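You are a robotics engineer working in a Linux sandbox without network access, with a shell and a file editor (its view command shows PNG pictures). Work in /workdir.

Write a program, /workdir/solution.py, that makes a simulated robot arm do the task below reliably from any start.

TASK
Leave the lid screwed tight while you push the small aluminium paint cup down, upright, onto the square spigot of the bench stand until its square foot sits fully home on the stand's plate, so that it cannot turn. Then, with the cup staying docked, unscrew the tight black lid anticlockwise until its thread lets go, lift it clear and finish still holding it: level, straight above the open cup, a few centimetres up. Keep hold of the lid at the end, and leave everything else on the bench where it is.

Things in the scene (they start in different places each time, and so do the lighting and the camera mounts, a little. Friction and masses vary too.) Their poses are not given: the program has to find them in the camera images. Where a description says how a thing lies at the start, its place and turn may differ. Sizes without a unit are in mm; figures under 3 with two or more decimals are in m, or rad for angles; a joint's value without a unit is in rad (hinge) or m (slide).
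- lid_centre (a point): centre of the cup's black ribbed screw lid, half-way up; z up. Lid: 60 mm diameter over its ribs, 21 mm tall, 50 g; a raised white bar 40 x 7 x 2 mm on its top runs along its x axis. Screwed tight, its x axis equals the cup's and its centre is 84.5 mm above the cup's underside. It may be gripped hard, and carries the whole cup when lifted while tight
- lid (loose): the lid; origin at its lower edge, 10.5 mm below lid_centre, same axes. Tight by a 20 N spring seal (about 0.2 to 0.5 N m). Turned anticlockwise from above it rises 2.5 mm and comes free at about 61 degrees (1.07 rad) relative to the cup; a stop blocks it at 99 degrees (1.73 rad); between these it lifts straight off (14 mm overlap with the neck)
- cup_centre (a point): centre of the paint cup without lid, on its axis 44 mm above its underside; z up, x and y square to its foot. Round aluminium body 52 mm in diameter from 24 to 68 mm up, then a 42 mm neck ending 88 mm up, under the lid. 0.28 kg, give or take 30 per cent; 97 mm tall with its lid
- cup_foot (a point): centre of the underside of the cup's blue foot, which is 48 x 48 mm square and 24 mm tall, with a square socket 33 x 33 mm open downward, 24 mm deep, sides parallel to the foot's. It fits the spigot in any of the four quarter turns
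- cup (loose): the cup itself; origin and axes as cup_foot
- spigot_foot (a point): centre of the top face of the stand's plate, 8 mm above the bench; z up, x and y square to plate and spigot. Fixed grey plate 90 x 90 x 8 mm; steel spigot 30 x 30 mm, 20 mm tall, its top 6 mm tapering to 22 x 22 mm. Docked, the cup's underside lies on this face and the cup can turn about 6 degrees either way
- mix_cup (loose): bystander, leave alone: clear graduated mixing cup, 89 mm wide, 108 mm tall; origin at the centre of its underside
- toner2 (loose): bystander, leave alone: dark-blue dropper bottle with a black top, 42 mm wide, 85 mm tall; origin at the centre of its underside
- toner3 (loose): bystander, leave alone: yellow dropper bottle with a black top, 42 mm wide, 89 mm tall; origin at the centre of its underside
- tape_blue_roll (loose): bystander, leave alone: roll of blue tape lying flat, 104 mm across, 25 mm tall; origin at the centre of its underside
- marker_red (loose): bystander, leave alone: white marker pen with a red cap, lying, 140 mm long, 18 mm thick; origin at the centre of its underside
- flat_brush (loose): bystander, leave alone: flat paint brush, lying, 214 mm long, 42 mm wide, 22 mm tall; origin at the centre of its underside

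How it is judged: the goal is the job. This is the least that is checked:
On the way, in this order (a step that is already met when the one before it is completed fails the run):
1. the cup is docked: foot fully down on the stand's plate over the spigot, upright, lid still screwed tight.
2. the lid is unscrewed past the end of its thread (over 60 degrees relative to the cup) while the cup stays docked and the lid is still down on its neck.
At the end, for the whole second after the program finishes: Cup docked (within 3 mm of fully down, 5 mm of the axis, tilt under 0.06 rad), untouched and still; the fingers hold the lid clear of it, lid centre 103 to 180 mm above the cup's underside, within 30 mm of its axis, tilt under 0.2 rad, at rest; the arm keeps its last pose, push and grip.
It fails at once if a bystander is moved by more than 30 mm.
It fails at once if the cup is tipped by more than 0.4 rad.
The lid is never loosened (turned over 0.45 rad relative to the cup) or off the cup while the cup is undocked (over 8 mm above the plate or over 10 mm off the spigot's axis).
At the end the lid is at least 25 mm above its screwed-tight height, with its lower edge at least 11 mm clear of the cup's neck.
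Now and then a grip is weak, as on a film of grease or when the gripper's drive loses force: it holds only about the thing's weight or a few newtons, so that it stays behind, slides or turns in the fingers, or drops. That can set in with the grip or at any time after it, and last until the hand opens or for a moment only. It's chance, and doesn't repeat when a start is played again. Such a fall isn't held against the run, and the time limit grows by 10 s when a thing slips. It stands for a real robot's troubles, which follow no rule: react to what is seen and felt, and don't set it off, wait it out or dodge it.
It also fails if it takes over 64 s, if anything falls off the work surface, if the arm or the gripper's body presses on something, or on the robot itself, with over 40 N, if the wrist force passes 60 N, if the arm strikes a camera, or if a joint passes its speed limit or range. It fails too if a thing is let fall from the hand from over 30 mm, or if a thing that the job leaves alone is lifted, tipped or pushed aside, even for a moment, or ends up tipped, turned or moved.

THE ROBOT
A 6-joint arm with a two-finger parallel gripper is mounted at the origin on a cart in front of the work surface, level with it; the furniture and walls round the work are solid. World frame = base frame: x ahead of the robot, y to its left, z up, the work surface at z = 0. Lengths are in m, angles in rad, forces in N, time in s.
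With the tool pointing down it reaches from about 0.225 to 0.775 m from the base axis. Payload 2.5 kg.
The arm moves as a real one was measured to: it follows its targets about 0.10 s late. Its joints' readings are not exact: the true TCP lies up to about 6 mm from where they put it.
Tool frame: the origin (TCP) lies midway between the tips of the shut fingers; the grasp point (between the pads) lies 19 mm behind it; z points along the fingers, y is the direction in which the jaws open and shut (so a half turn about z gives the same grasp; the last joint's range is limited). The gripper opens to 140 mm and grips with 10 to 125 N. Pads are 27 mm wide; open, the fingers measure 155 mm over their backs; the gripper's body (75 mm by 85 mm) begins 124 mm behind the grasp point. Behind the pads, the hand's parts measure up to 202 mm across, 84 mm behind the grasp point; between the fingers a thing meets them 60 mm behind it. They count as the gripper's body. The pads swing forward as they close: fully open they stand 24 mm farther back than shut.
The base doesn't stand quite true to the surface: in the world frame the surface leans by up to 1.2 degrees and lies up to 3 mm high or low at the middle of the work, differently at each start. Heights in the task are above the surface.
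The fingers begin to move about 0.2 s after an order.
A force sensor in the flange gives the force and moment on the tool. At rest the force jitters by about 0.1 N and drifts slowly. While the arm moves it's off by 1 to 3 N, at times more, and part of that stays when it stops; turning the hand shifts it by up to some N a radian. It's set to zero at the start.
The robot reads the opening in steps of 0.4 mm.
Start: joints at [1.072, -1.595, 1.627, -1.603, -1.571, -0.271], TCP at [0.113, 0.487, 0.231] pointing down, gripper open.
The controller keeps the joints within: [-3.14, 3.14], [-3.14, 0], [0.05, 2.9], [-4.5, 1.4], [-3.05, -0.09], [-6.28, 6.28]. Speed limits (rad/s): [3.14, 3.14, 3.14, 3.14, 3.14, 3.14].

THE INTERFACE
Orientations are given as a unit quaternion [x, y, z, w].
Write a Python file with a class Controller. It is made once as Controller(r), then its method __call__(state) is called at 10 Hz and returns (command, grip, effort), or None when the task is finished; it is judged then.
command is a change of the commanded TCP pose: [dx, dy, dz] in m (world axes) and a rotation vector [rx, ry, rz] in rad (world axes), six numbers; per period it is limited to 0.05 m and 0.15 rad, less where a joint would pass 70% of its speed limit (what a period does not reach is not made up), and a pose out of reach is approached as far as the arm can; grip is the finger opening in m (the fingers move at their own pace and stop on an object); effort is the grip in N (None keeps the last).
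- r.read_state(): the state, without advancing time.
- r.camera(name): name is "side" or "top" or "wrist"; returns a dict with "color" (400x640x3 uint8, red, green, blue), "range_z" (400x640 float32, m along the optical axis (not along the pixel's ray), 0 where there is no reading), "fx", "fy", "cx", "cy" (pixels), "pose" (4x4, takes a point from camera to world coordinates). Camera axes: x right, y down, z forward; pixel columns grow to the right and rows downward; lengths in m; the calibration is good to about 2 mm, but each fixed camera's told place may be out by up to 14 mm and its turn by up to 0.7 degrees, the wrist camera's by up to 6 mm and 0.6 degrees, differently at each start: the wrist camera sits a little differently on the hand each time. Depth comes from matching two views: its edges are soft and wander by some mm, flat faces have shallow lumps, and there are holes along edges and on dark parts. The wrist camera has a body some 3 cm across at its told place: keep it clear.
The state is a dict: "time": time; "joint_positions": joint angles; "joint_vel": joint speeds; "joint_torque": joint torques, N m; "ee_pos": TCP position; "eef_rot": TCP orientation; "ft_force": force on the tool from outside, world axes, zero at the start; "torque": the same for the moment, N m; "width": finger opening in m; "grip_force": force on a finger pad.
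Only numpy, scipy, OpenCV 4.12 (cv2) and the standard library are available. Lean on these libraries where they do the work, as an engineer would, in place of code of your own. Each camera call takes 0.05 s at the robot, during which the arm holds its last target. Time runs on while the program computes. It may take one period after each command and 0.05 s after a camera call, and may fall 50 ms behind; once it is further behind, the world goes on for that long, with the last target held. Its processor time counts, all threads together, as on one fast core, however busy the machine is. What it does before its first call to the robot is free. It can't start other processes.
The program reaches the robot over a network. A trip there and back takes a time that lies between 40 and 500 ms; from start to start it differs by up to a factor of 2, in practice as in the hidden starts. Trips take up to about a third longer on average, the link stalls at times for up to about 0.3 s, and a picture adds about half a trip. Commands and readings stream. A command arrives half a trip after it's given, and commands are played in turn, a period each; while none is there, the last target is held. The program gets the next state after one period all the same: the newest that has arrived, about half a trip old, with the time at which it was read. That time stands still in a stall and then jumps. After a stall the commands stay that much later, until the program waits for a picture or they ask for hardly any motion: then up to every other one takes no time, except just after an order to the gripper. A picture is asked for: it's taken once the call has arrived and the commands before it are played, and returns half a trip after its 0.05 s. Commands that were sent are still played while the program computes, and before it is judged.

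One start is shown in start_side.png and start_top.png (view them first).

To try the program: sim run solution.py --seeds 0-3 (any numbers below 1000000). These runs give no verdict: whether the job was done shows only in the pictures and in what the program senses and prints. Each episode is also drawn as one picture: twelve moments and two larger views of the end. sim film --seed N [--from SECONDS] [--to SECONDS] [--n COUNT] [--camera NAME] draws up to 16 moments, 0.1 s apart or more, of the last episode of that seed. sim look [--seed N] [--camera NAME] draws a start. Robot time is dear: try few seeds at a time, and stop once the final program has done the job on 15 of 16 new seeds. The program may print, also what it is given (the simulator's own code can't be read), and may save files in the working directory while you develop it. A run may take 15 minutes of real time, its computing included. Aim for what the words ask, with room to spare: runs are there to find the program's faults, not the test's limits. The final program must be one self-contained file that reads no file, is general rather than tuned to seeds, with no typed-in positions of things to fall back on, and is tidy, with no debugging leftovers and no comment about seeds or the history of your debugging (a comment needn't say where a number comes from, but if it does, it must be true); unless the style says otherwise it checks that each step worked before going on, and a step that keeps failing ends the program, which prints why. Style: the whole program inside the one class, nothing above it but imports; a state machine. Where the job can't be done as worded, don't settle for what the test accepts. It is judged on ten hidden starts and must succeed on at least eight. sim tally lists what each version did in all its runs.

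View /workdir/start_side.png

View /workdir/start_top.png

```bash
cd /workdir; ls -la; sim --help; sim run --help; sim look --help; sim film --help; nproc; python3 -V
```

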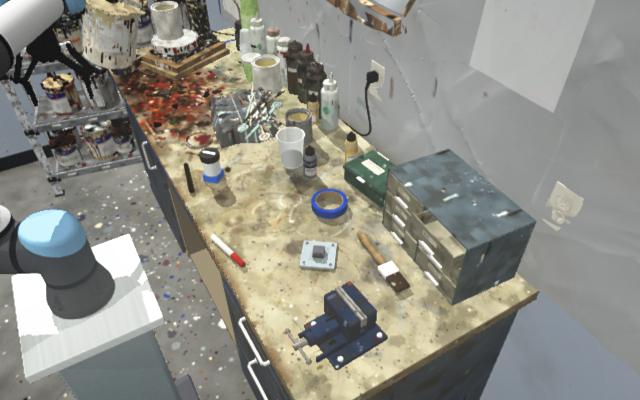

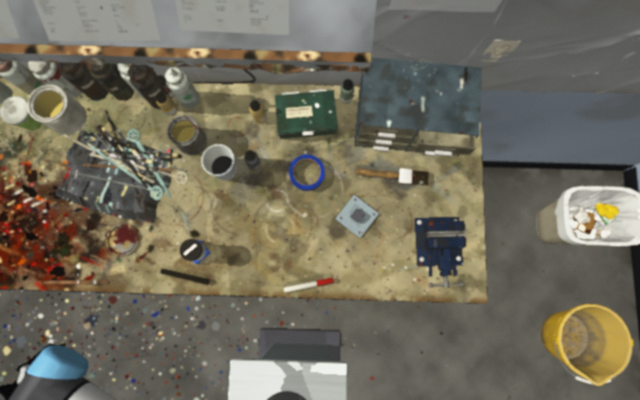

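```text
total 764
drwxr-xr-x  3 agent agent   4096 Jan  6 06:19 .
drwxr-xr-x 23 root  root    4096 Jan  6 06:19 ..
drwxr-xr-x  2 agent agent   4096 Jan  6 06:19 pics
-rw-r--r--  1 agent agent 401574 Jan  1  1970 start_side.png
-rw-r--r--  1 agent agent 362496 Jan  1  1970 start_top.png
usage: sim [-h] {run,look,film,tally} ...

positional arguments:
  {run,look,film,tally}

options:
  -h, --help            show this help message and exit
usage: sim run [-h] [--seeds SEEDS] [--film] program

positional arguments:
  program

options:
  -h, --help     show this help message and exit
  --seeds SEEDS
  --film
usage: sim look [-h] [--seed SEED] [--camera CAMERA]

options:
  -h, --help       show this help message and exit
  --seed SEED
  --camera CAMERA
usage: sim film [-h] [--seed SEED] [--from START] [--to STOP] [--n N]
                [--camera CAMERA]

options:
  -h, --help       show this help message and exit
  --seed SEED
  --from START
  --to STOP
  --n N
  --camera CAMERA
4
Python 3.13.15
```

```bash
cd /workdir; for s in 1 2 3 4 5 6; do sim look --seed $s --camera top; done; sim look --seed 1 --camera wrist; sim look --seed 1 --camera side; ls pics; sim tally
```

```text
picture: /workdir/pics/look_1.png
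picture: /workdir/pics/look_2.png
picture: /workdir/pics/look_3.png
picture: /workdir/pics/look_4.png
picture: /workdir/pics/look_5.png
picture: /workdir/pics/look_6.png
picture: /workdir/pics/look_7.png
picture: /workdir/pics/look_8.png
look_1.png
look_2.png
look_3.png
look_4.png
look_5.png
look_6.png
look_7.png
look_8.png
no runs yet
```

```bash
cd /workdir; python3 -c "
import cv2,numpy as np
im=[cv2.imread(f'pics/look_{i}.png') for i in range(1,9)]
print([i.shape for i in im])
cv2.imwrite('m.png',np.vstack([np.hstack(im[i:i+2]) for i in (0,2,4,6)]))"
```

View /workdir/m.png

```text
[(400, 640, 3), (400, 640, 3), (400, 640, 3), (400, 640, 3), (400, 640, 3), (400, 640, 3), (400, 640, 3), (400, 640, 3)]
```

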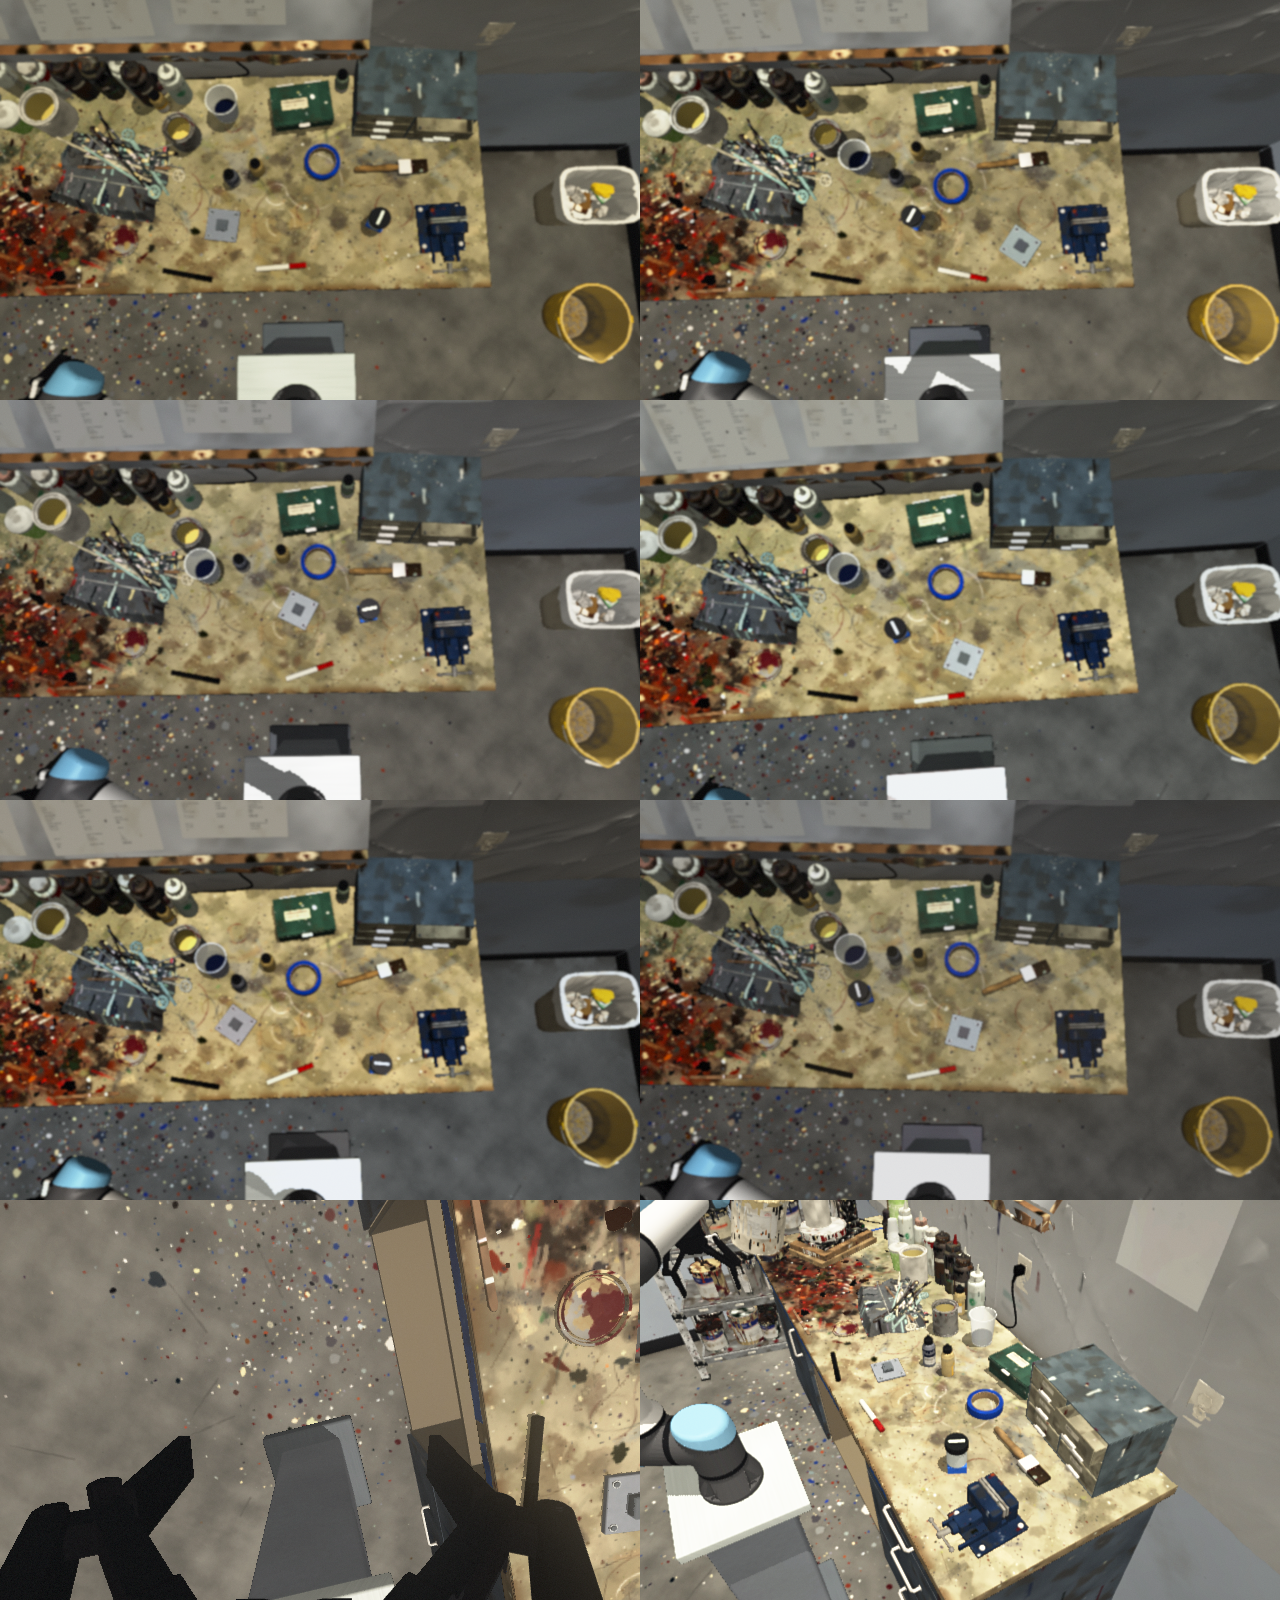

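```bash
cd /workdir; mkdir -p data; cat > probe0.py <<'E'
import numpy as np, pickle, time, os
class Controller:
    def __init__(s,r):
        s.r=r; s.k=0
    def __call__(s,st):
        if s.k==0:
            print(st)
            d={}
            for n in ('top','side','wrist'):
                d[n]=s.r.camera(n); print(n,s.r.read_state()['time'],{k:v for k,v in d[n].items() if k not in('color','range_z')})
            d['st']=st
            pickle.dump(d,open('data/p0_%d.pkl'%len(os.listdir('data')),'wb'))
        s.k+=1
        print(st['time'])
        if s.k>4: return None
        return np.zeros(6),0.14,None
E
sim run probe0.py --seeds 0-0; ls data pics
```

```text
seed 0: ran (2.38 s)
  peaks (forces smoothed over 0.04 s; joint_speed as a share of its limit): {'wrist_N': 0.02, 'joint_speed': 0.0}
  printed:
    {'time': 0.0, 'joint_positions': array([ 1.071696, -1.5945  ,  1.627212, -1.6035  , -1.5708  , -0.27132 ]), 'joint_vel': array([ 0.00118891, -0.00083243, -0.0031092 , -0.00082871, -0.00253847,
           -0.00012566]), 'joint_torque': array([ 4.80188638e-02, -2.28480603e+01, -2.37009299e+01, -2.67120083e+00,
           -2.49696379e-02,  1.29758353e-02]), 'ee_pos': array([0.11291301, 0.48708827, 0.23119296]), 'eef_rot': array([ 7.82884328e-01,  6.22167284e-01, -3.11891339e-06,  3.31351272e-06]), 'ft_force': array([0., 0., 0.]), 'torque': array([-6.57360591e-05, -9.24927352e-04,  5.59498174e-04]), 'grip_force': 0.0, 'width': 0.13986}
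    top 0.15 {'fx': 479.02014157802813, 'fy': 479.02014157802813, 'cx': 317.98628521671117, 'cy': 194.21468247459538, 'pose': array([[-0.01029985, -0.98007441,  0.19836346,  0.35051707],
           [-0.99988966,  0.01221814,  0.00844899, -0.05701649],
           [-0.01070427, -0.19825455, -0.98009211,  1.37239172],
           [ 0.        ,  0.        ,  0.        ,  1.        ]])}
    side 0.3833 {'fx': 485.50622897882647, 'fy': 485.50622897882647, 'cx': 313.35728737055433, 'cy': 200.7705758148574, 'pose': array([[ 0.86748718, -0.34490966,  0.35847359,  0.11508835],
           [-0.49648542, -0.55521334,  0.66726335, -0.94390212],
           [-0.03111626, -0.75681932, -0.65288307,  0.9320132 ],
           [ 0.        ,  0.        ,  0.        ,  1.        ]])}
    wrist 0.575 {'fx': 358.7105423440752, 'fy': 358.7105423440752, 'cx': 323.4793171056608, 'cy': 199.43882114185848, 'pose': array([[ 9.74192714e-01, -2.18909427e-01, -5.50201730e-02,
             1.36294314e-01],
           [-2.25717351e-01, -9.44283118e-01, -2.39543463e-01,
             5.66081906e-01],
           [ 4.83701838e-04,  2.45780504e-01, -9.69325389e-01,
             4.54894237e-01],
           [ 0.00000000e+00,  0.00000000e+00,  0.00000000e+00,
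             1.00000000e+00]])}
    0.0
    0.675
    0.7833
    0.8833
    0.9833
seed 0 drawn, picture: /workdir/pics/film_1_0.png
1 run
data:
p0_0.pkl

pics:
film_1_0.png
look_1.png
look_2.png
look_3.png
look_4.png
look_5.png
look_6.png
look_7.png
look_8.png
```

```bash
cd /workdir; cat > util.py <<'E'
import numpy as np, cv2, pickle
def cloud(c):
    z=c['range_z']; v,u=np.indices(z.shape)
    p=np.dstack([(u-c['cx'])/c['fx']*z,(v-c['cy'])/c['fy']*z,z])
    return p@c['pose'][:3,:3].T+c['pose'][:3,3], z>0
def hm(c,lo=-0.01,hi=0.12):
    P,ok=cloud(c)
    h=cv2.applyColorMap(np.clip((P[...,2]-lo)/(hi-lo)*255,0,255).astype('u1'),cv2.COLORMAP_TURBO); h[~ok]=0
    return h
E
python3 -c "
from util import *
d=pickle.load(open('data/p0_0.pkl','rb'))
rows=[]
for n,s in (('top',np.s_[100:320,140:480]),('side',np.s_[100:320,140:480])):
    c=d[n]; rows.append(cv2.resize(np.hstack([c['color'][...,::-1][s],hm(c)[s]]),None,fx=2.5,fy=2.5,interpolation=0))
cv2.imwrite('m.png',np.vstack(rows))
P,ok=cloud(d['top'])
for u,v in [(194,250),(357,215),(440,240),(307,172),(218,160),(310,285),(100,180),(420,100),(250,55),(300,295)]: print(u,v,P[v,u])
"
```

View /workdir/m.png

```text
194 250 [0.46863128 0.30819825 0.01252437]
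357 215 [ 0.56498462 -0.15727341  0.00314772]
440 240 [ 0.47960915 -0.36698736  0.10533104]
307 172 [ 0.69354448 -0.0137046   0.00808437]
218 160 [0.72197382 0.23997163 0.04910172]
310 285 [ 0.36765847 -0.02024361  0.00858335]
100 180 [0.665879   0.57212559 0.05551216]
420 100 [ 0.35051707 -0.05701649  1.37239172]
250 55 [0.76999492 0.07004964 0.57529328]
300 295 [0.34053675 0.00798551 0.00525242]
```

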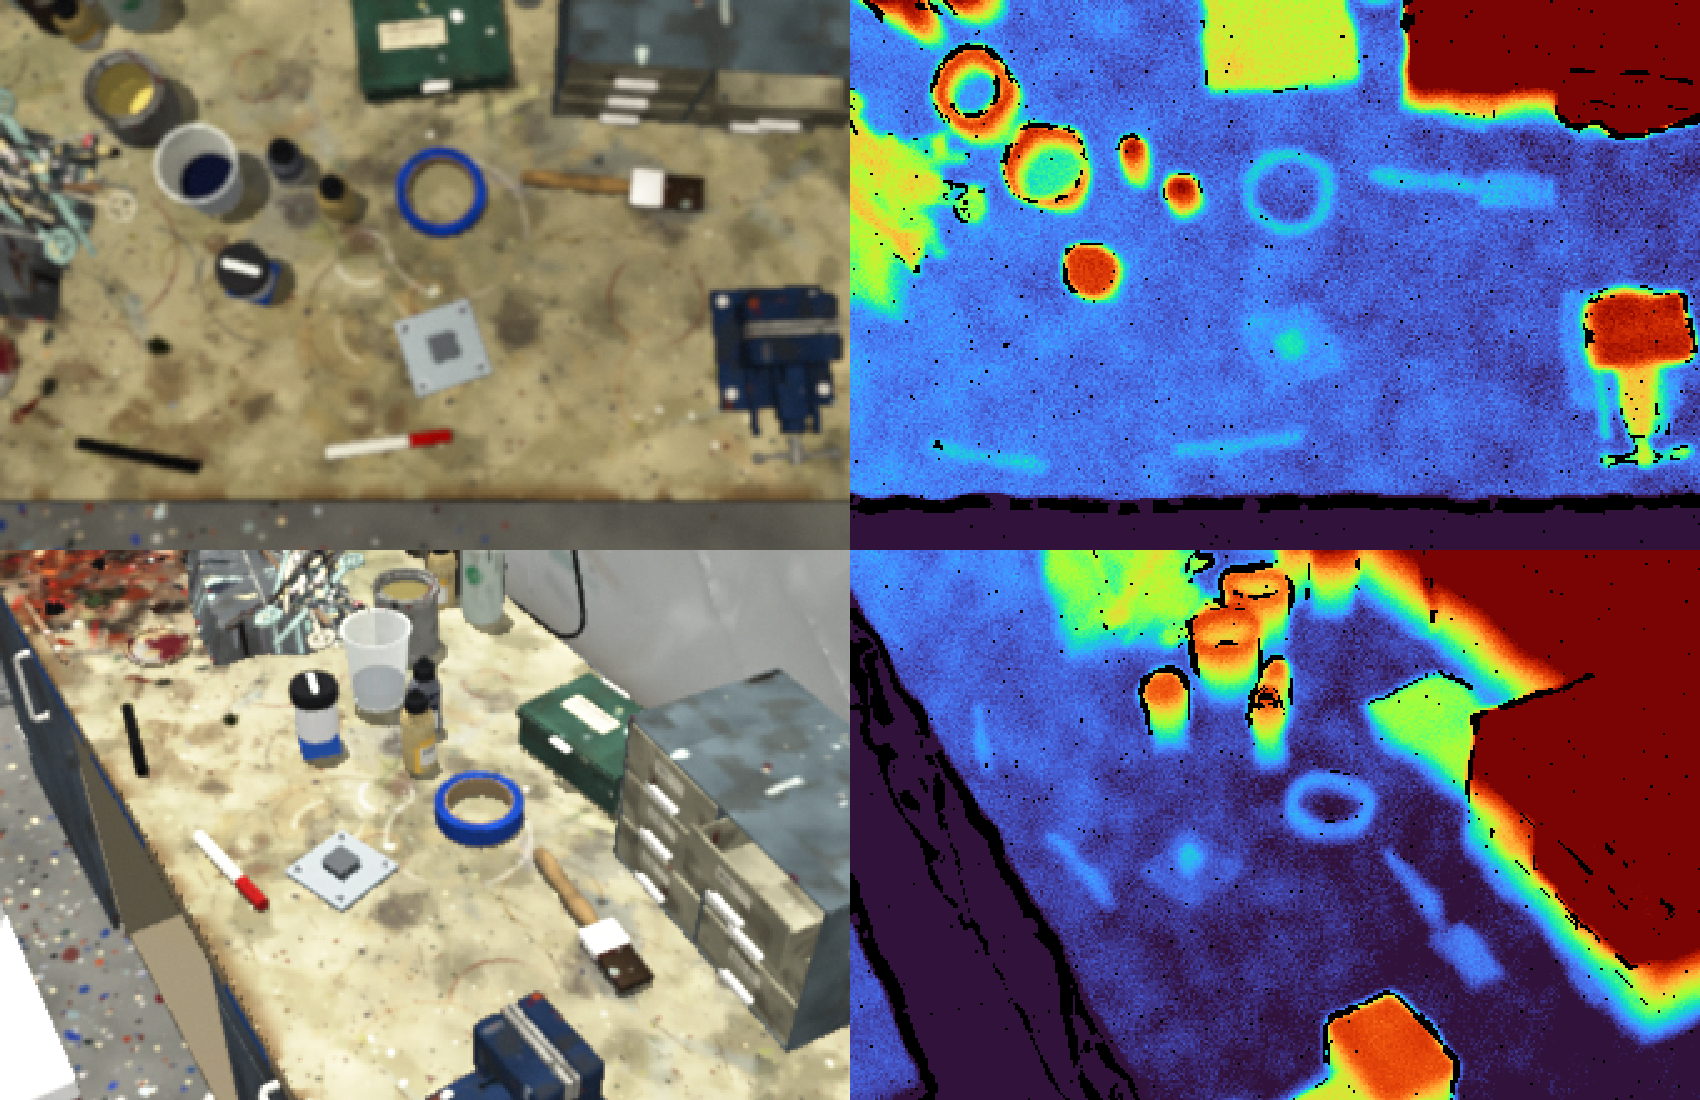

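```bash
cd /workdir; cat > probe0.py <<'E'
import numpy as np, pickle, os
class Controller:
    def __init__(s,r):
        s.r=r
    def __call__(s,st):
        d={'top':s.r.camera('top')}
        pickle.dump(d,open('data/p0_%d.pkl'%int(d['top']['pose'][0,3]*1e7),'wb'))
        print(s.r.read_state()['time'])
        return None
E
sim run probe0.py --seeds 1-9 | grep -v peaks; ls data
python3 -c "
from util import *
import glob
rows=[]
for f in sorted(glob.glob('data/p0*')):
    c=pickle.load(open(f,'rb'))['top']; s=np.s_[110:310,140:480]
    rows.append(np.hstack([c['color'][...,::-1][s],hm(c)[s]]))
cv2.imwrite('m.png',cv2.resize(np.vstack([np.hstack(rows[i:i+2]) for i in range(0,10,2)]),None,fx=1.4,fy=1.4))
"
```

View /workdir/m.png

```text
seed 1: ran (1.57 s)
  printed:
    0.1917
seed 2: ran (1.52 s)
  printed:
    0.1583
seed 3: ran (1.5 s)
  printed:
    0.15
seed 4: ran (1.49 s)
  printed:
    0.1417
seed 5: ran (1.49 s)
  printed:
    0.15
seed 6: ran (1.48 s)
  printed:
    0.1417
seed 7: ran (1.56 s)
  printed:
    0.1917
seed 8: ran (1.53 s)
  printed:
    0.1833
seed 9: ran (1.56 s)
  printed:
    0.1917
9 run
p0_0.pkl
p0_3200122.pkl
p0_3212004.pkl
p0_3265123.pkl
p0_3282986.pkl
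p0_3290197.pkl
p0_3420135.pkl
p0_3448011.pkl
p0_3596620.pkl
p0_3624540.pkl
```

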